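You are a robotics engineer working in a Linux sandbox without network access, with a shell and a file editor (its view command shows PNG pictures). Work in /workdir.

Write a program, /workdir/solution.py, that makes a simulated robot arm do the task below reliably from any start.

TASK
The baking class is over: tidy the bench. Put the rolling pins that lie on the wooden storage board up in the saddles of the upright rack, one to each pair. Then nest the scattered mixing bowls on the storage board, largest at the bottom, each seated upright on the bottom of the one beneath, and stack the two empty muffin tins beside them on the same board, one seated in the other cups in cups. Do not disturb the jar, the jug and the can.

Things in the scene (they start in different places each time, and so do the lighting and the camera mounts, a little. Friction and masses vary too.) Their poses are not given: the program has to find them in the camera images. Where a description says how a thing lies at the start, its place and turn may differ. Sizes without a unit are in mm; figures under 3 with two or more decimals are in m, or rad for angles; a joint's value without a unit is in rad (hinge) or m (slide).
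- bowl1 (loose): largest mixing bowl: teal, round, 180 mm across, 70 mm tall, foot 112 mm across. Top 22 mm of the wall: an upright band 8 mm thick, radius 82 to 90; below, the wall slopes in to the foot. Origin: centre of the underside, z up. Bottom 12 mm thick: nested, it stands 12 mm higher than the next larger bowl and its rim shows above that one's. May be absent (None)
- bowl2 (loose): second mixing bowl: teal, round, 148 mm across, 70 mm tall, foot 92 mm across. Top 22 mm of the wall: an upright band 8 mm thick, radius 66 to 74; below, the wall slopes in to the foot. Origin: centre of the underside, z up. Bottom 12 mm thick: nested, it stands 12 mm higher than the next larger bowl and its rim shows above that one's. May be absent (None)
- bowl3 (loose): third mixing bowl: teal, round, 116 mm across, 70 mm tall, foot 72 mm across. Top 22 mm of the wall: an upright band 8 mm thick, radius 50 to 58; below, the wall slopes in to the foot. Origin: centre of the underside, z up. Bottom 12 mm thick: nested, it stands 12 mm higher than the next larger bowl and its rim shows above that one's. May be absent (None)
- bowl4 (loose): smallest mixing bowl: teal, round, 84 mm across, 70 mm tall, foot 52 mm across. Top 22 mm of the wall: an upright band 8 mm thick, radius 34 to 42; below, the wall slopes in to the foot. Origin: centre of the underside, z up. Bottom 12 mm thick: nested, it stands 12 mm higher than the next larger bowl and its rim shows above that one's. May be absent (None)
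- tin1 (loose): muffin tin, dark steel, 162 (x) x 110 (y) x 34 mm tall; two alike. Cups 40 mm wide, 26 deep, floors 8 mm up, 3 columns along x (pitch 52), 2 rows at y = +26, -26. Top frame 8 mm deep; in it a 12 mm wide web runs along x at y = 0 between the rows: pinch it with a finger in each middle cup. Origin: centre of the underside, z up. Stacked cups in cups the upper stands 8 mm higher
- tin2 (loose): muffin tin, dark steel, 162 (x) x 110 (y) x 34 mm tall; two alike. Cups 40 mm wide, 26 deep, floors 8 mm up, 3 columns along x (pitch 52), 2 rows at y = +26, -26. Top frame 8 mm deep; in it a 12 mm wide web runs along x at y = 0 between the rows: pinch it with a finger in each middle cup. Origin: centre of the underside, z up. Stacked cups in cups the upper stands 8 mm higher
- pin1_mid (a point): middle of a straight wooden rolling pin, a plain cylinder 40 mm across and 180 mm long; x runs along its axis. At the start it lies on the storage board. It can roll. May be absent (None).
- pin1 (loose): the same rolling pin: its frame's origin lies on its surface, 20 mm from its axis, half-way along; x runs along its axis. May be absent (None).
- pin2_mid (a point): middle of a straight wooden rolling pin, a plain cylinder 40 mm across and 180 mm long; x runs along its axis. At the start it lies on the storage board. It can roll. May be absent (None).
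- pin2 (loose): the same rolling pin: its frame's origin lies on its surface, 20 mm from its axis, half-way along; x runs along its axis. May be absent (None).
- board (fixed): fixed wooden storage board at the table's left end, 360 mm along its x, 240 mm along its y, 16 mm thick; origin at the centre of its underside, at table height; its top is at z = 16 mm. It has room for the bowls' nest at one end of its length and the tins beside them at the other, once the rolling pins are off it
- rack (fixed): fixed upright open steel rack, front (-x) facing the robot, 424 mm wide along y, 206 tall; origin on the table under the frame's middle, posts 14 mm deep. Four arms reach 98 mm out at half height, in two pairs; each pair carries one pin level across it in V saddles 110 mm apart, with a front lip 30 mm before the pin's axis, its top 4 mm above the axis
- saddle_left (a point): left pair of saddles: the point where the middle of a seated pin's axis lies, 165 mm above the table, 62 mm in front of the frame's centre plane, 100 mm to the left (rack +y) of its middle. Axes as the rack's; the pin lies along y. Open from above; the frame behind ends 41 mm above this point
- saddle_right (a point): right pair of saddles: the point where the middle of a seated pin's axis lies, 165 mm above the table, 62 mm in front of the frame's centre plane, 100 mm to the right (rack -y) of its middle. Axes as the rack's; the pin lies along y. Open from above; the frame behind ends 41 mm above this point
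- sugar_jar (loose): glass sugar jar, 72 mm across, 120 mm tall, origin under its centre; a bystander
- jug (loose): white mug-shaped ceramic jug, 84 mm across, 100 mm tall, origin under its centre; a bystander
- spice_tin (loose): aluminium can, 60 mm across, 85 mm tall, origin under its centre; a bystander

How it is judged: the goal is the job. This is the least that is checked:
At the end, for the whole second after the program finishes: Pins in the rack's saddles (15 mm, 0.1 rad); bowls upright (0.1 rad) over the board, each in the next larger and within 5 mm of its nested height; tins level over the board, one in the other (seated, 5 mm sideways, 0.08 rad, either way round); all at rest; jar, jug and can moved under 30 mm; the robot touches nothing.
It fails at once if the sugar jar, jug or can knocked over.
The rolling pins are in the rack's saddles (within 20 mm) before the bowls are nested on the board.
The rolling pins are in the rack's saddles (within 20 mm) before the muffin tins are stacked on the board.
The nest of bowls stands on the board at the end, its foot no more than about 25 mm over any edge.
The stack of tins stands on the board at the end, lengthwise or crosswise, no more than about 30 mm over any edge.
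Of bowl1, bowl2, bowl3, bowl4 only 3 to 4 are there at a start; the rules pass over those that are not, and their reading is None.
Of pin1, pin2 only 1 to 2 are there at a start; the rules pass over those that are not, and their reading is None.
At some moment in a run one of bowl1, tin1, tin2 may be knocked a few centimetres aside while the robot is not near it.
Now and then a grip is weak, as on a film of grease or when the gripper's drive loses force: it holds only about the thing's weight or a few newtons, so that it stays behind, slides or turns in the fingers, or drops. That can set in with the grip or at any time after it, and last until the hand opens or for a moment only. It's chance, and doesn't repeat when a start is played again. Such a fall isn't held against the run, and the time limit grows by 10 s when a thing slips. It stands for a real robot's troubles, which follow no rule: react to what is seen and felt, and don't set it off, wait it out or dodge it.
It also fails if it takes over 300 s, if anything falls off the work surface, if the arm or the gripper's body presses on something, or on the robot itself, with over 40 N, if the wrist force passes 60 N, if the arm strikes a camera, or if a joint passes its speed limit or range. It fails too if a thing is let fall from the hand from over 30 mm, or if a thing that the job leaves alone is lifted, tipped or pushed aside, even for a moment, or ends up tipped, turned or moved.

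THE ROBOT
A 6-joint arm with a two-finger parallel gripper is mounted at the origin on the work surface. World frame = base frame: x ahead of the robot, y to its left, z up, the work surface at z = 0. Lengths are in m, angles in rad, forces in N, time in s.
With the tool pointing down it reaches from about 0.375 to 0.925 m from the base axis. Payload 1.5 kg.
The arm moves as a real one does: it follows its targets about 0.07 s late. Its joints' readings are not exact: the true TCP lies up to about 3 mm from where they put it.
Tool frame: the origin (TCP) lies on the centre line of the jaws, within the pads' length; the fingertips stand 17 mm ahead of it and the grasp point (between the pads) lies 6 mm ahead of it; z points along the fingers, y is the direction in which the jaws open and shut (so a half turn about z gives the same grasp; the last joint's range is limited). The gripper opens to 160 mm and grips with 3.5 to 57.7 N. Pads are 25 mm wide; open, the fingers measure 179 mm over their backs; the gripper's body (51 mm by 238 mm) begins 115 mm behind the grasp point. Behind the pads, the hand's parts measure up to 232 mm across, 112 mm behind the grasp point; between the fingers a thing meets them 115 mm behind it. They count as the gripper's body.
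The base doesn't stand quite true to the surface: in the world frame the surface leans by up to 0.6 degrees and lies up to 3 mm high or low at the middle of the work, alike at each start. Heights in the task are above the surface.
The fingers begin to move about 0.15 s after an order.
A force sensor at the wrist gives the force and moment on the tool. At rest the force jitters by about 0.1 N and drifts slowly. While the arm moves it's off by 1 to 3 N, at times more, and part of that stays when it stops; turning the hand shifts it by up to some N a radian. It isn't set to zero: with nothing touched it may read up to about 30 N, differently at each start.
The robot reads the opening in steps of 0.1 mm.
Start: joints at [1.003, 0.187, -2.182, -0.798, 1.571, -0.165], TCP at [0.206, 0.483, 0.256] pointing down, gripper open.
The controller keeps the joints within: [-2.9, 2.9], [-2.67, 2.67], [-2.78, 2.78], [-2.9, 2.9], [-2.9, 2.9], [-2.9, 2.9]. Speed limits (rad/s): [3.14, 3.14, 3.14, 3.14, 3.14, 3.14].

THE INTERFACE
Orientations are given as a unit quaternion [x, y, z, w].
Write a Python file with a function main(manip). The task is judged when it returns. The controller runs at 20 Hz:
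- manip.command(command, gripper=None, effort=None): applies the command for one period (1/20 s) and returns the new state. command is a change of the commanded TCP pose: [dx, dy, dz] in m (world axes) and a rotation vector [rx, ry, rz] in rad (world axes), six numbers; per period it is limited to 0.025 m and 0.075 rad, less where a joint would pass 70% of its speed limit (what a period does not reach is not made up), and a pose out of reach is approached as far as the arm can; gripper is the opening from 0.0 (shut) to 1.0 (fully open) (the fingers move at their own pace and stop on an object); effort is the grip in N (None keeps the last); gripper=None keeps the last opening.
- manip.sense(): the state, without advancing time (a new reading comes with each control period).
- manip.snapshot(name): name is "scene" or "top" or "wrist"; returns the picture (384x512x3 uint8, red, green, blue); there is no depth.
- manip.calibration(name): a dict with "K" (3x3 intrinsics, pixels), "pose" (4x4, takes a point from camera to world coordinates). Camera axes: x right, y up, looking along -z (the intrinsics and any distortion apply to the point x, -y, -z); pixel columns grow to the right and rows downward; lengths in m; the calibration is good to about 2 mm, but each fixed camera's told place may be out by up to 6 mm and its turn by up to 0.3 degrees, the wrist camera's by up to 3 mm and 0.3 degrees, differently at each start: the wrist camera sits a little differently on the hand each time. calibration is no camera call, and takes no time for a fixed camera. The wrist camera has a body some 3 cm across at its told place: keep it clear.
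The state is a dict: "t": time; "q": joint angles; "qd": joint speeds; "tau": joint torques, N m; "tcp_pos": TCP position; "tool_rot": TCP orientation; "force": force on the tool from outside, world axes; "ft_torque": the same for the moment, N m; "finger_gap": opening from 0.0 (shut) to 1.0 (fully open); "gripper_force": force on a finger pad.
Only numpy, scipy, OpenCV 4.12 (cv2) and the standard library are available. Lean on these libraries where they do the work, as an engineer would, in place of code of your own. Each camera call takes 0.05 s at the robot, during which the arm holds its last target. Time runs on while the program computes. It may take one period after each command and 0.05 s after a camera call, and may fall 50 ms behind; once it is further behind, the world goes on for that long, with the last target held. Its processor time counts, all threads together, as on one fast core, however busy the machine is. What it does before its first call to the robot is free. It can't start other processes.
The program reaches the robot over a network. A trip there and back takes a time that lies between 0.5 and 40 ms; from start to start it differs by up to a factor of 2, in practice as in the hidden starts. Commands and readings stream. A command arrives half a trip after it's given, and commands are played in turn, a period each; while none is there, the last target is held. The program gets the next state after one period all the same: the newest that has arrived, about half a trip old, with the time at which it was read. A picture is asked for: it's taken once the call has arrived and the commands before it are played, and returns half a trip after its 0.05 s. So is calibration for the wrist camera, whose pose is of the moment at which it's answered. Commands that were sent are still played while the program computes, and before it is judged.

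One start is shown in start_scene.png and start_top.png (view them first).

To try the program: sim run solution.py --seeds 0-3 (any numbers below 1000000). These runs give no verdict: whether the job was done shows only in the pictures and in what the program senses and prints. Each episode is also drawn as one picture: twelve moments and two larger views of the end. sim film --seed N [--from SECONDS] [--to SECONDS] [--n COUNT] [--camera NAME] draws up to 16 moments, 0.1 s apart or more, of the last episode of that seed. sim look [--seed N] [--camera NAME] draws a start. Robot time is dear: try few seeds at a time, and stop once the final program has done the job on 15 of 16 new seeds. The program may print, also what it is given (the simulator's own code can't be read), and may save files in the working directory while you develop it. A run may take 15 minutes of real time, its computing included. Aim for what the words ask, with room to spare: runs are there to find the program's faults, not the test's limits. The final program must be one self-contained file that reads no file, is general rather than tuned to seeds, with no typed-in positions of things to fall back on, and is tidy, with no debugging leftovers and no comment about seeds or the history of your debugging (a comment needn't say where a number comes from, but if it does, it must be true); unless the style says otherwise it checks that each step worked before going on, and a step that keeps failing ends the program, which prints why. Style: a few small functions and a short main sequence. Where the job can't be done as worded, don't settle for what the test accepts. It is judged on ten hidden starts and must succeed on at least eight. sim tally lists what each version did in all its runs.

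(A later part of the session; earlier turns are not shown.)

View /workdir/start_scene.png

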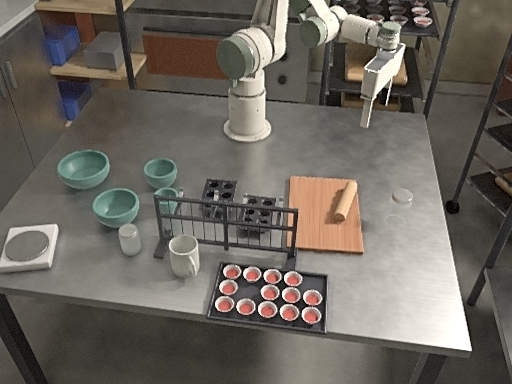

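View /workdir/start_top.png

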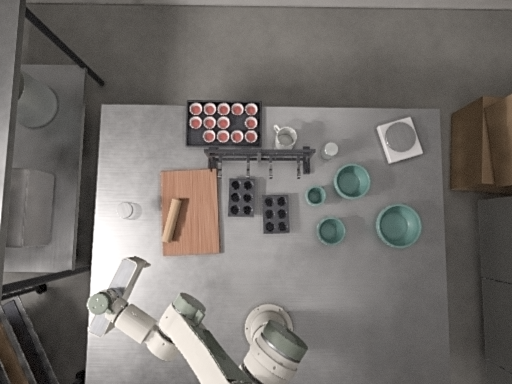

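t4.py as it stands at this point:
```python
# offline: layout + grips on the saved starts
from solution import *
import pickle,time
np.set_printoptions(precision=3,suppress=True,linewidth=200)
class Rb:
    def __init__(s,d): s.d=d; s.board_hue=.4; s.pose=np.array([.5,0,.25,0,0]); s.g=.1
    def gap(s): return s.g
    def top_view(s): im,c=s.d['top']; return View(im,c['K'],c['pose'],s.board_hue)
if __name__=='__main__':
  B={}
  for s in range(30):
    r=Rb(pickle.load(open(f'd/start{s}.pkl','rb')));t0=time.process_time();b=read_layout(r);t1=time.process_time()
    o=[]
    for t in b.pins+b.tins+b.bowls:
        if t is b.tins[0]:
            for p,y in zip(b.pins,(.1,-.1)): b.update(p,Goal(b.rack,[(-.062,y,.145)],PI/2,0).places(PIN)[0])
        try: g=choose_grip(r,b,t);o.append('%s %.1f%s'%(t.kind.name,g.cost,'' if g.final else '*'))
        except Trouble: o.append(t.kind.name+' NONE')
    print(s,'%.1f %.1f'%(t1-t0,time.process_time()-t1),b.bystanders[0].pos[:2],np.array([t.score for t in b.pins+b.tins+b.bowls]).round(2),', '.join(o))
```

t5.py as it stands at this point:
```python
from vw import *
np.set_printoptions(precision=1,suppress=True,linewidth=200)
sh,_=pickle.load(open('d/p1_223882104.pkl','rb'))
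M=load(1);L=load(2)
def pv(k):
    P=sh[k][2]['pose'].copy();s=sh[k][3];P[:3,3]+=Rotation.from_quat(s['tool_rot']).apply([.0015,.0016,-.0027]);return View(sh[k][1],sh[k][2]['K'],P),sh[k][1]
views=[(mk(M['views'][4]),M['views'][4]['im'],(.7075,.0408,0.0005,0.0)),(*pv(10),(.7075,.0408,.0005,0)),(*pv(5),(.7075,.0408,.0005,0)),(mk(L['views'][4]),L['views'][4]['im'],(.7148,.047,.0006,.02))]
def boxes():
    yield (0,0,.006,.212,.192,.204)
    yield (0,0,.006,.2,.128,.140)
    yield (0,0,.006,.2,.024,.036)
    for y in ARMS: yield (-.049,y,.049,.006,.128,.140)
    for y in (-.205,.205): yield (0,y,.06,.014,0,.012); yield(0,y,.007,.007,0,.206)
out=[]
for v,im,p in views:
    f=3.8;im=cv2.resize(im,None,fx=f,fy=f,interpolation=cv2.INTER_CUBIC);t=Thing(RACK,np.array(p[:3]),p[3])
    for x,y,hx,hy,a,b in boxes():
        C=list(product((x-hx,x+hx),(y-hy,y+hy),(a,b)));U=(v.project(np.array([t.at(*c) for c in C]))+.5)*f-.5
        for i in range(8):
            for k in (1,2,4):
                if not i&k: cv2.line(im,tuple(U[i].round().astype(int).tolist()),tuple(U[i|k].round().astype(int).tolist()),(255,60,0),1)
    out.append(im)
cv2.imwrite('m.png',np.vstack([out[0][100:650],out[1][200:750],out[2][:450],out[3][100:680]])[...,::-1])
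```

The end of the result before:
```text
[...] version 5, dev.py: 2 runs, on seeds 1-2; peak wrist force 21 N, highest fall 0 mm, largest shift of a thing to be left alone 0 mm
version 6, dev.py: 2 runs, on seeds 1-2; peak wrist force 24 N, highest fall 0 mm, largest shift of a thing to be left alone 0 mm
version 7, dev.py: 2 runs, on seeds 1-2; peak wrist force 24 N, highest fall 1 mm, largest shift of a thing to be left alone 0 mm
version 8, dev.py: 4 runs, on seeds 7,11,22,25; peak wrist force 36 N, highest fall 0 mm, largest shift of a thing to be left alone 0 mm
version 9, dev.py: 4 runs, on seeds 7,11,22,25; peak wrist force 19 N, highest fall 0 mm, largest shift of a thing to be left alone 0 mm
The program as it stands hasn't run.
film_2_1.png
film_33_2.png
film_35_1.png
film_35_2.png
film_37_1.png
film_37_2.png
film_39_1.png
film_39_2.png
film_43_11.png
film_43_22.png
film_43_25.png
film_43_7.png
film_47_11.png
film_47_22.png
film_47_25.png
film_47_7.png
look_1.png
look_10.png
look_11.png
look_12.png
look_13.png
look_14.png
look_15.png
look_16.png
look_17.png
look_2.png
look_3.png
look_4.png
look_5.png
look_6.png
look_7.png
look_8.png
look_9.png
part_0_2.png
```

```bash
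cd /workdir && cat -n solution.py | sed -n 1000,1100p; tail -40 d/log7.txt; cat tr.py
```

View /workdir/pics/film_47_7.png

View /workdir/pics/film_47_25.png

```text
  1000	    raise Failure(f"the {thing.kind.name} could not be put away: {why}")
  1001	
  1002	
  1003	# ---------------------------------------------------------------- the job
  1004	
  1005	
  1006	def easiest_first(robot, bench, things):
  1007	    def cost(thing):
  1008	        with suppress(Trouble):
  1009	            return choose_grip(robot, bench, thing).cost
  1010	        return np.inf
  1011	    return sorted(things, key=cost)
  1012	
  1013	
  1014	def pin_jobs(robot, bench):
  1015	    saddles = (-0.1, 0.1)[-len(bench.pins):]
  1016	    return [(pin, Goal(bench.rack, [(-0.062, y, 0.145)], PI / 2, 0.008))
  1017	            for pin, y in zip(easiest_first(robot, bench, bench.pins), saddles)]
  1018	
  1019	
  1020	def tin_jobs(robot, bench):
  1021	    lower, upper = easiest_first(robot, bench, bench.tins)
  1022	    return [(lower, Goal(bench.board, [(0.095, y, BOARD_TOP) for y in (0, 0.012, 0.024)], PI / 2, 0.015)),
  1023	            (upper, Goal(lower, [(0, 0, 0.008)], 0, 0.004))]
  1024	
  1025	
  1026	def bowl_jobs(bench):
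  1027	    outer, *inner = bench.bowls
  1028	    return ([(outer, Goal(bench.board, [(x, 0, BOARD_TOP) for x in (-0.08, -0.1, -0.12)], 0, 0.018))]
  1029	            + [(bowl, Goal(outer, [(0, 0, 0.012 * depth)], 0, 0.012)) for depth, bowl in enumerate(inner, 1)])
  1030	
  1031	
  1032	def work(robot, bench, jobs):
  1033	    for thing, goal in jobs:
  1034	        put_away(robot, bench, thing, goal)
  1035	    return jobs
  1036	
  1037	
  1038	def main(manip):
  1039	    robot = Robot(manip)
  1040	    try:
  1041	        bench = survey(robot)
  1042	        pins = work(robot, bench, pin_jobs(robot, bench))
  1043	        tins = work(robot, bench, tin_jobs(robot, bench))
  1044	        work(robot, bench, bowl_jobs(bench))
  1045	        work(robot, bench, tins[1:] + pins[::-1])  # a last look at the earlier work, mending it if need be
  1046	        print("The bench is tidy.")
  1047	    except (Failure, Trouble) as why:
  1048	        print("Stopped:", why)
     100.0    v29 tin [580.4 335.8  22.2] yaw -1.623 s 0.84 d [-2.  -2.4  1.6]
     100.0    v29 tin [580.4 335.8  22.2] yaw -1.623 s 0.84 d [-2.  -2.4  1.6]
     100.0    v29 tin [580.4 335.8  22.2] yaw -1.623 s 0.84 d [-2.  -2.4  1.6]
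     100.0    v29 tin [580.3 336.1  20.6] yaw -1.624 s 0.83 d [-0.1  0.3  0. ]
     100.0 choose_grip bowl1 [ 482.2 -402.9   73.4] yaw -1.57 lean -0.00 open 30 cost 0.10 cpu 0.01
     103.4    v30 bowl1 [ 568.8 -407.8    0.9] yaw 0.000 s 1.00 d [ 0.6  1.1 -0.5]
     103.4    v30 bowl1 [ 568.7 -407.9    1.4] yaw 0.000 s 1.00 d [-0.1 -0.1  0. ]
     103.4 choose_grip bowl1 [ 482.7 -407.9   73.4] yaw -1.57 lean -0.00 open 30 cost 0.09 cpu 0.01
     105.3    v31 bowl1 [ 568.8 -408.3    1.4] yaw 0.000 s 1.00 d [ 0.1 -0.4  0. ]
     107.7 take_hold gap 10.1 F 42.4 cpu 0.01
     108.6    v32 bowl1 [ 568.8 -409.2   13.3] yaw 0.000 s 1.00 d [ 0.5 -1.2  0. ]
     108.6 follow_knocks [[580.0, 336.0], [579.0, 335.0], [569.0, -408.0]] cpu 0.03
     108.6 plan_route [[483, -408, 164, -90], [336, 291, 164, -52], [336, 291, 105, -52]] cpu 0.81
     114.7    v34 bowl1 [404.5 344.2  33.3] yaw 0.671 s 1.00 d [-0.2  0.1  0. ]
     117.6 put_down miss -0.4 cpu 0.03
     120.1    v35 bowl1 [405.2 344.4   9.7] yaw 0.671 s 1.00 d [ 1.   0.5 -2.9]
     120.1    v35 bowl1 [404.9 344.   12.6] yaw 0.671 s 1.00 d [-0.3 -0.4  0. ]
     120.1 choose_grip bowl2 [ 337.6 -311.    77.4] yaw -0.79 lean -0.00 open 160 cost 0.03 cpu 0.02
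     123.2    v36 bowl2 [ 335.8 -317.8    0.9] yaw 0.000 s 1.00 d [ 1.1 -0.8  0.6]
     123.2    v36 bowl2 [ 335.7 -317.7    0.4] yaw 0.000 s 1.00 d [-0.1  0.1  0. ]
     123.2 choose_grip bowl2 [ 335.7 -317.7   77.4] yaw -0.79 lean -0.00 open 160 cost 0.00 cpu 0.02
     125.3    v37 bowl2 [ 335.8 -317.7    0.4] yaw 0.000 s 1.00 d [0.2 0.1 0. ]
     127.7 take_hold gap 145.4 F 27.8 cpu 0.01
     128.6    v38 bowl2 [ 336.2 -317.1   12.5] yaw 0.000 s 1.00 d [0.6 0.3 0. ]
     128.6 follow_knocks [[580.0, 336.0], [579.0, 335.0], [405.0, 344.0]] cpu 0.03
     128.6 plan_route [[336, -318, 111, -45], [459, 168, 111, 17], [459, 168, 176, 17], [405, 343, 176, 17]] cpu 0.09
     133.0    v40 bowl2 [458.7 167.9  97.8] yaw 1.085 s 0.97 d [ 0.  -0.1  0. ]
     133.1    v41 bowl1 [402.3 342.6  12.6] yaw 0.671 s 0.78 d [-2.6 -1.4  0. ]
     138.5 put_down miss -0.5 cpu 0.05
     140.1    v42 bowl2 [405.9 344.6  27.5] yaw 1.085 s 0.93 d [1.  0.6 2.9]
     140.1    v42 bowl2 [405.  344.8  24.6] yaw 1.085 s 0.96 d [-0.8  0.2  0. ]
     140.1 choose_grip bowl4 [627.  -94.1  64.5] yaw 0.26 lean -0.50 open 106 cost 5.05 cpu 0.24
     142.3    v43 bowl4 [635.4 -96.1  -2.5] yaw 0.000 s 1.00 d [ 3.5  1.9 -2.2]
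     142.3    v43 bowl4 [634.8 -96.2  -0.4] yaw 0.000 s 1.00 d [-0.5 -0.1  0. ]
     142.3 choose_grip bowl4 [627.  -98.4  64.5] yaw 0.26 lean -0.50 open 106 cost 5.04 cpu 0.24
     144.7    v44 bowl4 [635.  -96.3  -0.4] yaw 0.000 s 1.00 d [ 0.2 -0.   0. ]
     147.1 take_hold gap 84.3 F 28.0 cpu 0.01
     148.0    v45 bowl4 [635.3 -95.5  11.9] yaw 0.000 s 0.58 d [0.2 0.9 0. ]
     148.0 Stopped: the bowl4 cannot be put down: there is no free way to carry it
     148.0 LOG d/r_227061593865.pkl
import sys,pickle,numpy as np
np.set_printoptions(precision=1,suppress=True,linewidth=200)
L=pickle.load(open(f'd/run{sys.argv[1]}.pkl','rb'));a,b=map(float,sys.argv[2:4]);k=int(sys.argv[4]) if len(sys.argv)>4 else 1
for p,s,g in L['steps'][::k]:
    if a<=s['t']<=b: print('%.2f'%s['t'],p[:3]*1000,'err',(s['tcp_pos']-p[:3])*1000,'F',s['force'],'M',s['ft_torque']*100,'gap %.1f gf %.1f'%(s['finger_gap']*160,s['gripper_force']),g or '')
```

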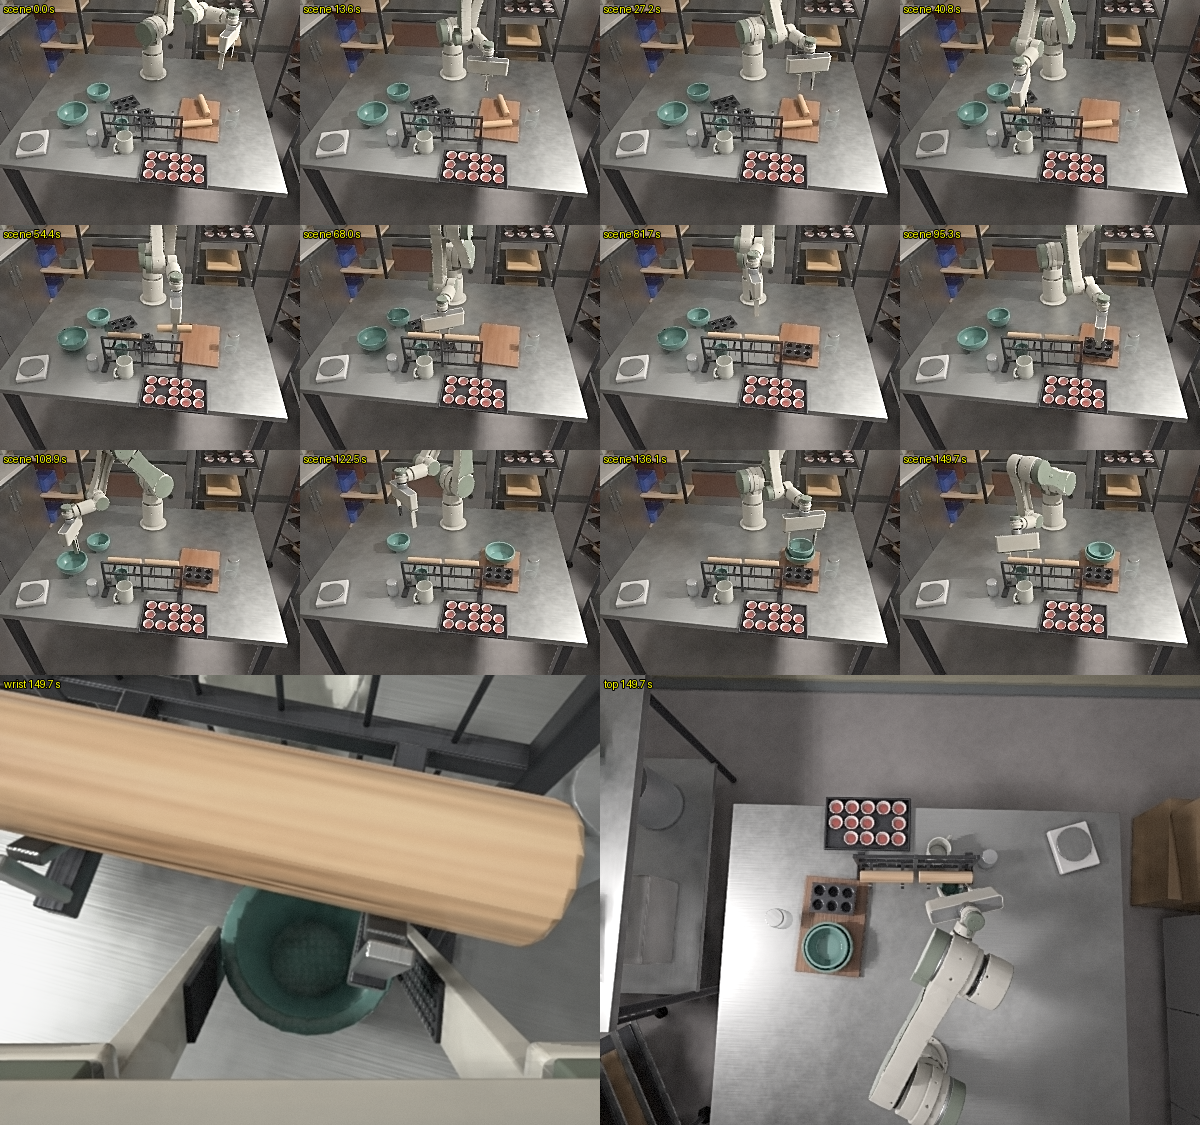

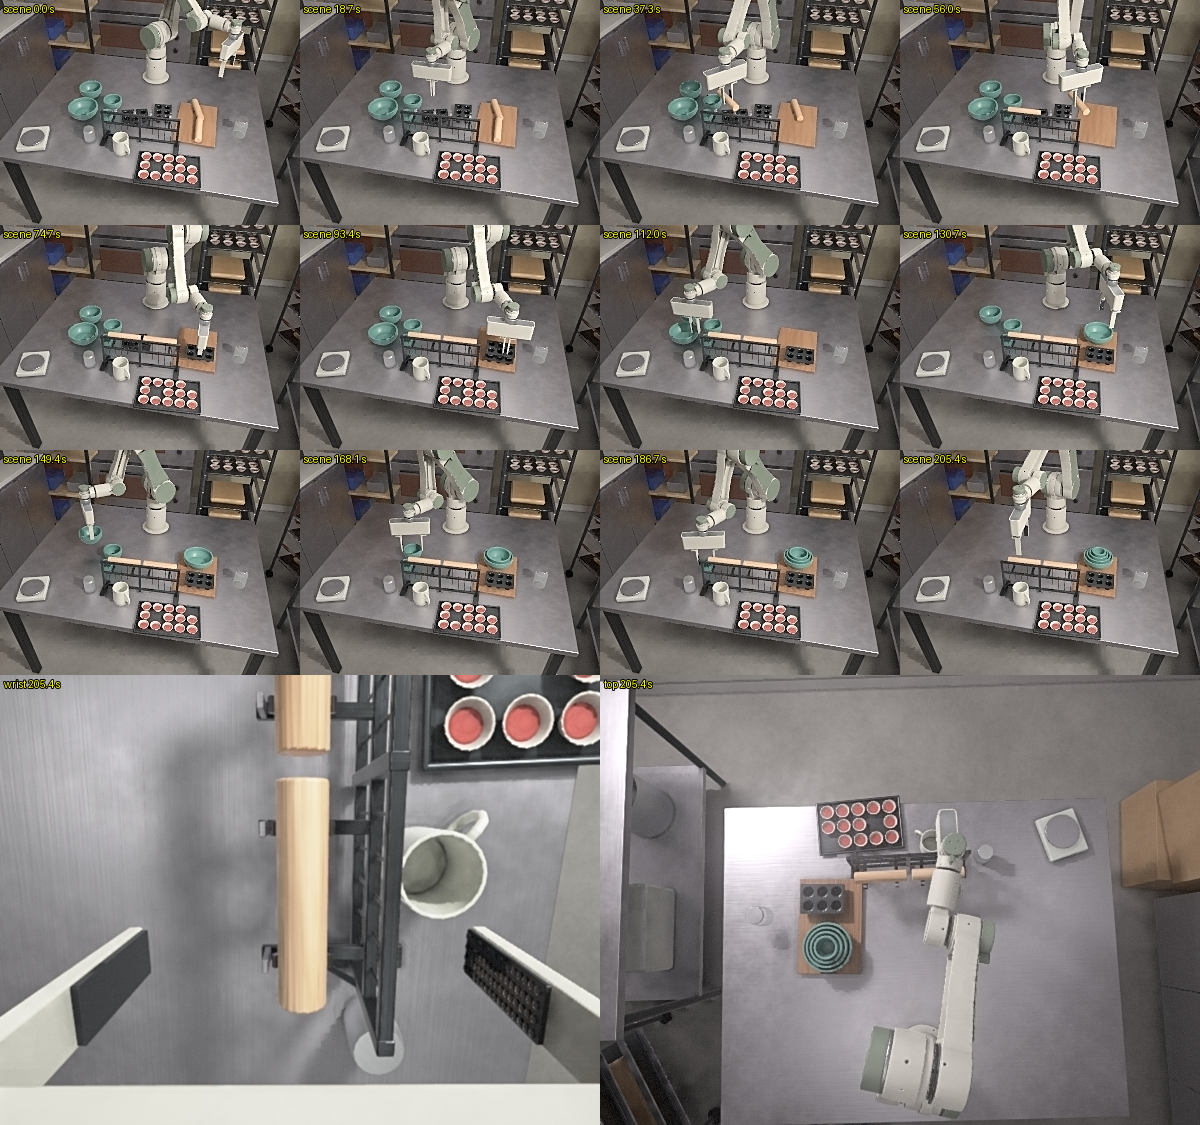

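```bash
cd /workdir && grep -E "rack|plane" d/log7.txt | head; cat > t5.py <<'E'
from t4 import *
s=7
r=Rb(pickle.load(open(f'd/start{s}.pkl','rb')));b=read_layout(r);b.plane=np.zeros(3)
for p,y in zip(b.pins,(.1,-.1)): b.update(p,Goal(b.rack,[(-.062,y,.145)],PI/2,0).places(PIN)[0])
for t in b.tins: t.pos=b.board.at(.095,0,.016)
for t in b.bowls[:-1]: t.pos=b.board.at(-.08,0,.016)
t=b.bowls[-1]; g=choose_grip(r,b,t); print(g, b.rack.pos, b.rack.yaw)
load=Load(t,g.pose); r.pose=raised(g.pose,.012); r.g=.084
pts=load.points(r.g)
for dz in (0,.012,.022,.034): print(dz, clearance(raised(g.pose,dz),pts,b.others(t)))
for x in np.arange(.40,.64,.02):
    p=r.pose.copy();p[0]=x; print(round(x,2),reachable(p),reachable(hover(p)),clearance(p,pts,b.others(t)), clearance(raised(p,.022),pts,b.others(t)))
E
python3 t5.py
```

```text
       0.0 read_layout ['board [483.9 335.7   0. ] yaw -0.064 s 1.00', 'rack [712.   35.7   0. ] yaw 0.023 s 0.80', 'pin [562.9 319.6  16. ] yaw -1.331 s 1.00', 'pin [388.  363.7  16. ] yaw 0.248 s 0.96', 'tin [ 413.2 -127.6    0. ] yaw -0.967 s 0.93', 'tin [541.4  15.7   0. ] yaw 0.420 s 0.84', 'bowl1 [ 568.1 -406.8    0. ] yaw 0.000 s 1.00', 'bowl2 [ 337.5 -314.9    0. ] yaw 0.000 s 1.00', 'bowl4 [634.7 -95.8   0. ] yaw 0.000 s 1.00', 'can [ 747.1 -233.5    0. ] yaw 0.000 s 0.00', "jar's side [483.9 335.7   0. ] yaw -0.064 s 1.00"] cpu 2.40
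      22.7 feel_surface mount [  71.8   -5.7 -184. ] plane [ 2.1 -6.3 -2.3] cpu 0.23
      24.2    v4 rack [713.7  38.4  -1. ] yaw 0.031 s 0.73 d [-1.5  1.9  0. ]
Grip(pose=array([ 0.626, -0.096,  0.065,  0.   , -0.5  ]), opening=np.float64(0.10600000000000001), width=np.float64(0.08400000000000002), force=28, cost=np.float64(5.015137653156679), final=False) [0.712 0.036 0.   ] 0.023409180676853852
0 [0.014]
0.012 [0.01]
0.022 [0.01]
0.034 [0.01]
0.4 False False [0.173] [0.17]
0.42 False False [0.154] [0.15]
0.44 False False [0.135] [0.13]
0.46 False False [0.116] [0.111]
0.48 False False [0.098] [0.091]
0.5 False False [0.08] [0.072]
0.52 True False [0.064] [0.053]
0.54 True False [0.05] [0.035]
0.56 True False [0.042] [0.022]
0.58 True True [0.04] [0.018]
0.6 True True [0.027] [0.017]
0.62 True True [0.013] [0.01]
```

```bash
cd /workdir && grep -nE "slipped|weak|shifted" d/log22.txt d/log25.txt d/log11.txt; grep -B3 -A8 "bowl2: " d/log25.txt | head -40
```

```text
d/log22.txt:114:     167.7 bowl4: it slipped out of the fingers
d/log25.txt:74:     108.3 bowl1: it shifted in the fingers
d/log25.txt:95:     140.2 bowl2: it slipped out of the fingers
d/log11.txt:32:      49.2 tin: it slipped out of the fingers
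     135.0 choose_grip bowl2 [ 317.3 -394.5   77.9] yaw -1.05 lean -0.00 open 160 cost 0.02 cpu 0.02
     137.2    v40 bowl2 [ 316.7 -393.8    0.9] yaw 0.000 s 1.00 d [-0.6  0.7  0. ]
     139.6 take_hold gap 148.7 F 28.0 cpu 0.01
     140.2 bowl2: it slipped out of the fingers
     142.3 choose_grip bowl2 [ 316.7 -393.8   78. ] yaw -1.05 lean -0.00 open 160 cost 0.02 cpu 0.01
     142.9    v41 bowl2 [ 356.2 -372.5   -0.2] yaw 0.000 s 1.00 d [21.5  9.3 -1.2]
     142.9    v41 bowl2 [ 356.9 -372.4    0.9] yaw 0.000 s 1.00 d [0.7 0.1 0. ]
     142.9 choose_grip bowl2 [ 356.9 -372.4   77.9] yaw -1.05 lean -0.00 open 160 cost 0.02 cpu 0.02
     145.2    v42 bowl2 [ 356.3 -372.4    0.9] yaw 0.000 s 1.00 d [-0.6  0.1  0. ]
     147.7 take_hold gap 144.9 F 28.0 cpu 0.01
     148.6    v43 bowl2 [ 355.6 -372.3   13.1] yaw 0.000 s 1.00 d [-0.7  0.1  0. ]
     148.6 follow_knocks [[574.0, 359.0], [577.0, 358.0], [397.0, 336.0]] cpu 0.03
```

```bash
cd /workdir && python3 tr.py 25 139.3 141.0; echo; python3 tr.py 22 166.9 168.3;  echo; python3 tr.py 25 107.2 108.4
```

```bash
cd /workdir && sim film --seed 25 --from 139.5 --to 141.0 --n 12 --camera wrist
```

```text
139.31 [ 316.7 -393.8   77.9] err [ 0.2 -0.2  0. ] F [ 1.3 -9.5  0.9] M [24.8  6.5 12. ] gap 160.1 gf 0.0 {'gripper': 0.0, 'effort': 28}
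139.36 [ 316.7 -393.8   77.9] err [ 0.3 -0.2  0. ] F [ 1.4 -9.5  0.9] M [24.3  5.1 12.2] gap 159.2 gf 0.0 {'gripper': 0.0, 'effort': 28}
139.41 [ 316.7 -393.8   77.9] err [ 0.3 -0.2  0. ] F [ 1.1 -9.5  1. ] M [24.2  6.2 11.8] gap 153.1 gf 0.0 {'gripper': 0.0, 'effort': 28}
139.46 [ 316.7 -393.8   77.9] err [ 0.3 -0.2  0. ] F [ 1.4 -9.5  0.9] M [25.4  2.6 12. ] gap 148.7 gf 28.0 
139.51 [ 316.7 -393.8   77.9] err [ 0.3 -0.2  0. ] F [ 1.5 -9.2  0.8] M [26.   3.4 12.5] gap 148.7 gf 28.0 
139.56 [ 316.7 -393.8   77.9] err [ 0.3 -0.2  0. ] F [ 1.6 -9.5  0.8] M [24.2  3.6 11.7] gap 148.7 gf 28.0 
139.61 [ 316.7 -393.8   77.9] err [ 0.3 -0.2  0. ] F [ 1.4 -9.5  0.7] M [25.1  4.4 12.4] gap 148.7 gf 28.0 
139.66 [ 316.7 -393.8   78. ] err [ 0.3 -0.1 -0. ] F [ 1.4 -9.4  0.8] M [28.1  2.5 12.7] gap 148.9 gf 11.9 
139.71 [ 316.7 -393.8   78.1] err [ 0.2 -0.1 -0.2] F [ 1.4 -9.4  1.1] M [25.2  5.1 13.6] gap 149.3 gf 6.8 
139.76 [ 316.7 -393.8   78.6] err [ 0.2 -0.1 -0.7] F [ 1.4 -9.5  0.9] M [24.6  5.2 13.5] gap 149.4 gf 6.4 
139.81 [ 316.7 -393.8   79.4] err [ 0.2 -0.1 -1.4] F [ 1.6 -9.6  0.4] M [23.8  4.  13.6] gap 149.4 gf 6.3 
139.86 [ 316.7 -393.8   80.6] err [ 0.1 -0.  -2.4] F [ 1.2 -9.7  0.3] M [24.9  5.4 13.6] gap 149.3 gf 6.3 
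139.91 [ 316.7 -393.8   82.1] err [ 0.1  0.  -3.2] F [ 1.4 -9.4  0.3] M [23.8  5.6 18.1] gap 148.7 gf 6.2 
139.96 [ 316.7 -393.8   83.9] err [ 0.1  0.1 -3.8] F [ 1.4 -9.6  0.3] M [ 26.2   3.6 -11.9] gap 146.0 gf 5.2 
140.01 [ 316.7 -393.8   85.7] err [ 0.   0.1 -3.9] F [  1.  -10.1   0. ] M [24.1  5.6  3.4] gap 145.1 gf 6.3 
140.06 [ 316.7 -393.8   87.3] err [ 0.1  0.  -3.5] F [ 1.  -9.9 -0. ] M [24.   6.5 13.1] gap 145.1 gf 6.3 
140.11 [ 316.7 -393.8   88.5] err [ 0.1 -0.1 -2.6] F [ 1.1 -9.4  0.3] M [24.9  7.2 12.6] gap 145.1 gf 6.3 
140.16 [ 316.7 -393.8   89.3] err [ 0.1 -0.5 -1.5] F [ -1.7 -10.1   3.6] M [24.2 21.7 13. ] gap 140.5 gf 2.4 
140.21 [ 316.7 -393.8   89.3] err [ 0.2 -0.8  0.2] F [  0.6 -10.5   1.5] M [11.3 19.8 12.5] gap 120.3 gf 0.3 {'gripper': 1.0, 'effort': None}
140.26 [ 316.7 -393.8   89.3] err [ 0.1 -0.5  0.7] F [ 0.3 -9.8  1. ] M [18.8 19.4 12.8] gap 99.9 gf 0.3 {'gripper': 1.0, 'effort': None}
140.31 [ 316.7 -393.8   89.3] err [ 0.3 -0.3  0.8] F [ 1.4 -9.6  0.9] M [23.6  3.2 12.5] gap 79.6 gf 0.0 {'gripper': 1.0, 'effort': None}
140.36 [ 316.7 -393.8   89.3] err [ 0.1 -0.1  0.5] F [ 1.2 -9.3  0.5] M [25.9  6.6 12.6] gap 66.8 gf 0.0 {'gripper': 1.0, 'effort': None}
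140.41 [ 316.7 -393.8   89.3] err [ 0.1 -0.1  0.5] F [ 1.5 -9.5  0.8] M [25.8  4.8 12.9] gap 72.9 gf 0.0 {'gripper': 1.0, 'effort': None}
140.46 [ 316.7 -393.8   89.3] err [ 0.2 -0.1  0.4] F [ 1.6 -9.7  1. ] M [24.6  4.5 12.4] gap 81.7 gf 0.0 
140.51 [ 316.7 -393.8   89.3] err [-0.   0.   0.2] F [ 1.1 -9.7  0.7] M [24.4  7.2 12.8] gap 91.4 gf 0.0 
140.56 [ 316.7 -393.8   89.3] err [0.  0.1 0.1] F [ 1.5 -9.4  0.6] M [25.   5.3 12.4] gap 101.3 gf 0.0 
140.61 [ 316.7 -393.8   89.3] err [-0.   0.1  0. ] F [ 1.5 -9.9  0.7] M [23.4  6.4 12.4] gap 111.4 gf 0.0 
140.66 [ 316.7 -393.8   89.3] err [-0.1  0.1 -0.1] F [ 1.3 -9.5  0.4] M [24.   6.3 12.6] gap 121.6 gf 0.0 
140.71 [ 316.7 -393.8   89.3] err [-0.   0.1 -0.1] F [ 1.5 -9.5  0.6] M [24.5  6.3 13.6] gap 131.7 gf 0.0 
140.76 [ 316.7 -393.8   89.3] err [ 0.   0.  -0.1] F [ 1.6 -9.5  0.6] M [23.6  6.1 12.3] gap 141.8 gf 0.0 
140.81 [ 316.7 -393.8   89.3] err [ 0.1 -0.1 -0. ] F [ 1.2 -9.6  0.6] M [23.8  6.2 13.3] gap 151.9 gf 0.0 
140.86 [ 316.7 -393.8   89.3] err [ 0.1 -0.1 -0. ] F [ 1.4 -9.4  0.7] M [24.9  5.8 12.2] gap 157.1 gf 0.0 
140.91 [ 316.7 -393.8   89.3] err [ 0.1 -0.1 -0. ] F [ 1.5 -9.7  0.8] M [24.9  6.2 12.8] gap 159.0 gf 0.0 
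140.96 [ 316.7 -393.8   89.3] err [ 0.1 -0.1 -0. ] F [ 1.3 -9.7  0.8] M [25.   6.2 12.6] gap 159.6 gf 0.0 

166.91 [ 334.9 -276.    77.3] err [ 0. -0. -0.] F [ -5.4 -12.8 -23. ] M [-101.9   53.1   -4.6] gap 104.6 gf 0.0 {'gripper': 0.0, 'effort': 28}
166.96 [ 334.9 -276.    77.3] err [ 0. -0. -0.] F [ -5.6 -12.8 -23.3] M [-102.    53.6   -4.2] gap 97.8 gf 0.0 {'gripper': 0.0, 'effort': 28}
167.01 [ 334.9 -276.    77.3] err [-0. -0. -0.] F [ -5.7 -12.7 -23.2] M [-102.1   52.8   -3.7] gap 88.9 gf 0.0 
167.06 [ 334.9 -276.    77.3] err [-0.  -0.1 -0. ] F [ -5.5 -13.  -23. ] M [-102.2   55.1   -4.3] gap 84.1 gf 28.0 
167.11 [ 334.9 -276.    77.3] err [-0.  -0.1 -0. ] F [ -5.6 -12.7 -22.9] M [-100.9   55.4   -3. ] gap 84.1 gf 28.0 
167.16 [ 334.9 -276.    77.3] err [-0.  -0.1 -0. ] F [ -5.5 -12.8 -23. ] M [-102.    53.6   -3.8] gap 84.1 gf 28.0 
167.21 [ 334.9 -276.    77.4] err [-0.  -0.1 -0. ] F [ -5.6 -12.9 -23. ] M [-102.6   53.8   -3.9] gap 84.1 gf 28.0 
167.26 [ 334.9 -276.    77.5] err [-0.1 -0.1 -0.2] F [ -5.8 -13.1 -23.2] M [-109.5   52.1   -4. ] gap 84.4 gf 11.8 
167.31 [ 334.9 -276.    78. ] err [-0.1 -0.1 -0.7] F [ -5.7 -12.9 -23.1] M [-103.6   55.4   -4.7] gap 84.9 gf 3.5 
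167.36 [ 334.9 -276.    78.8] err [-0.1 -0.1 -1.4] F [ -5.7 -13.  -23.5] M [-102.    52.7   -3.3] gap 84.9 gf 3.0 
167.41 [ 334.9 -276.    80. ] err [-0.1 -0.1 -2.1] F [ -5.6 -12.9 -23.5] M [-105.2   51.8   -3.7] gap 84.9 gf 2.9 
167.46 [ 334.9 -276.    81.5] err [-0.2  0.1 -3. ] F [ -5.5 -12.9 -23.8] M [-103.1   52.2   -3.8] gap 84.9 gf 2.9 
167.51 [ 334.9 -276.    83.3] err [-0.3  0.2 -3.5] F [ -5.8 -12.9 -24. ] M [-102.9   53.2   -4.6] gap 84.6 gf 2.8 
167.56 [ 334.9 -276.    85.1] err [-0.3  0.1 -3.5] F [ -6.  -13.1 -23.7] M [-105.7   53.9   -2.6] gap 82.5 gf 2.3 
167.61 [ 334.9 -276.    86.7] err [-0.2  0.1 -3.1] F [ -5.6 -12.8 -23.2] M [-100.9   54.1   -2.8] gap 82.4 gf 2.9 
167.66 [ 334.9 -276.    87.9] err [-0.1  0.  -2.2] F [ -5.6 -12.5 -23.4] M [-99.6  54.5  -2.9] gap 82.3 gf 2.9 
167.71 [ 334.9 -276.    88.7] err [ 0.1 -0.4 -1.1] F [ -5.6 -13.4 -22.9] M [-112.    49.7   -3.6] gap 72.2 gf 0.2 
167.76 [ 334.9 -276.    88.7] err [ 0.2 -0.4  0.3] F [ -5.5 -13.1 -22.8] M [-111.5   51.1   -3.6] gap 51.9 gf 0.1 {'gripper': np.float64(0.6625000000000001), 'effort': None}
167.81 [ 334.9 -276.    88.7] err [ 0.1 -0.3  0.9] F [ -5.8 -12.8 -22.9] M [-107.9   53.4   -4.2] gap 31.5 gf 0.1 {'gripper': np.float64(0.6625000000000001), 'effort': None}
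167.86 [ 334.9 -276.    88.7] err [ 0.1 -0.3  0.8] F [ -5.5 -13.2 -23.1] M [-108.4   50.4   -3.5] gap 12.8 gf 0.1 {'gripper': np.float64(0.6625000000000001), 'effort': None}
167.91 [ 334.9 -276.    88.7] err [-0.2  0.1  0.5] F [ -6.1 -12.8 -23.7] M [-103.5   56.    -3.2] gap 8.7 gf 0.0 {'gripper': np.float64(0.6625000000000001), 'effort': None}
167.96 [ 334.9 -276.    88.7] err [-0.1  0.1  0.4] F [ -5.5 -12.7 -23.3] M [-102.1   51.2   -3.3] gap 15.6 gf 0.0 {'gripper': np.float64(0.6625000000000001), 'effort': None}
168.01 [ 334.9 -276.    88.7] err [-0.3  0.1  0.2] F [ -5.8 -13.  -23.2] M [-105.1   54.3   -3.5] gap 24.6 gf 0.0 
168.06 [ 334.9 -276.    88.7] err [-0.3  0.3 -0. ] F [ -5.6 -12.7 -23.7] M [-102.3   52.1   -3.6] gap 34.5 gf 0.0 
168.11 [ 334.9 -276.    88.7] err [-0.3  0.3 -0. ] F [ -5.6 -12.9 -23.5] M [-103.8   52.8   -3.9] gap 44.5 gf 0.0 
168.16 [ 334.9 -276.    88.7] err [-0.3  0.2 -0.1] F [ -5.4 -12.9 -23.5] M [-103.6   53.2   -3.6] gap 54.5 gf 0.0 
168.21 [ 334.9 -276.    88.7] err [-0.2  0.2 -0.1] F [ -5.6 -12.9 -23.1] M [-101.7   51.7   -4.1] gap 64.7 gf 0.0 
168.26 [ 334.9 -276.    88.7] err [-0.2  0.1 -0.1] F [ -5.6 -13.  -23.2] M [-104.    52.9   -3.8] gap 74.8 gf 0.0 

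107.23 [ 527.8 -280.8   73.2] err [ 0.2 -0.2  0. ] F [ 1.1 -9.6  0.7] M [24.1  4.5  1.5] gap 23.1 gf 0.0 {'gripper': 0.0, 'effort': 45}
107.28 [ 527.8 -280.8   73.2] err [ 0.2 -0.2  0. ] F [ 1.  -9.5  0.8] M [23.1  5.1  1.8] gap 14.4 gf 0.0 
107.33 [ 527.8 -280.8   73.2] err [ 0.6 -0.7  0.5] F [ 0.9 -8.8  2.9] M [ 24.8  50.3 -54. ] gap 9.0 gf 49.4 
107.38 [ 527.8 -280.8   73.2] err [ 0.1 -0.8  0.3] F [ 0.3 -8.7  1.7] M [19.9  9.2  2.6] gap 9.0 gf 48.4 
107.43 [ 527.8 -280.8   73.2] err [ 0.  -0.7  0.1] F [ 1.2 -9.9  0.7] M [-3.2  7.1  1.3] gap 9.0 gf 48.3 
107.48 [ 527.8 -280.8   73.3] err [ 0.2 -0.8  0.4] F [  1.6 -10.1  -0. ] M [-28.1 -33.   57.4] gap 8.6 gf 45.3 
107.53 [ 527.8 -280.8   73.4] err [ 0.4 -1.1  0.4] F [  0.9 -10.5   1.1] M [-2.6 16.9 -5.8] gap 8.4 gf 12.4 
107.58 [ 527.8 -280.8   73.9] err [-0.2 -0.7 -0.6] F [-0.  -9.7  1.4] M [ 7.8 19.1  2. ] gap 8.5 gf 10.2 
107.63 [ 527.8 -280.8   74.7] err [-0.  -0.7 -1.4] F [  1.3 -10.1   0.6] M [1.6 4.8 0.8] gap 8.5 gf 9.9 
107.68 [ 527.8 -280.8   75.9] err [-0.2 -0.5 -2.5] F [  1.  -10.1   0.2] M [3.1 3.2 1.8] gap 8.5 gf 9.9 
107.73 [ 527.8 -280.8   77.4] err [-0.4 -0.3 -3.6] F [ 0.7 -9.8  0. ] M [3.5 4.5 2.3] gap 8.4 gf 9.9 
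107.78 [ 527.8 -280.8   79.2] err [-0.3 -0.2 -4.1] F [ 0.9 -9.6  0. ] M [4.3 5.3 1.8] gap 8.3 gf 9.9 
107.83 [ 527.8 -280.8   81. ] err [-0.2 -0.3 -4.1] F [ 0.8 -9.8  0.2] M [4.6 5.6 2.4] gap 8.2 gf 9.9 
107.88 [ 527.8 -280.8   82.6] err [-0.  -0.4 -3.6] F [  0.9 -10.1   0.2] M [5.6 7.3 0.9] gap 8.1 gf 9.9 
107.93 [ 527.8 -280.8   83.8] err [ 0.2 -0.4 -2.6] F [  1.1 -10.3   0. ] M [8.9 6.7 0.5] gap 8.0 gf 9.9 
107.98 [ 527.8 -280.8   84.6] err [ 0.4 -0.2 -1.6] F [  1.5 -10.1  -0.2] M [27.3  4.8  0.5] gap 8.0 gf 9.9 
108.03 [ 527.8 -280.8   85. ] err [ 0.3 -0.1 -0.8] F [  1.2 -10.   -0.1] M [22.4  8.3  0.1] gap 8.0 gf 9.9 
108.08 [ 527.8 -280.8   85.2] err [ 0.3 -0.2 -0.1] F [  1.  -10.1   0. ] M [23.4  8.4  1.1] gap 8.0 gf 9.9 
108.13 [ 527.8 -280.8   85.2] err [ 0.3 -0.2  0.2] F [  1.  -10.    0.1] M [21.7  5.8  0.5] gap 8.0 gf 9.9 
108.18 [ 527.8 -280.8   85.2] err [ 0.2 -0.1  0.2] F [  1.1 -10.1  -0. ] M [20.7  5.4  1.7] gap 8.0 gf 9.9 
108.32 [ 527.8 -280.8   85.2] err [ 0.2 -0.   0.1] F [ 1.  -9.8  0.2] M [25.1  5.9  0.4] gap 8.0 gf 9.9 
108.37 [ 527.8 -280.8   85.2] err [ 0.1 -0.   0.1] F [ 1.2 -9.7 -0. ] M [26.3  4.9  1.2] gap 8.0 gf 9.9
```

```text
picture: /workdir/pics/part_1_25.png
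```

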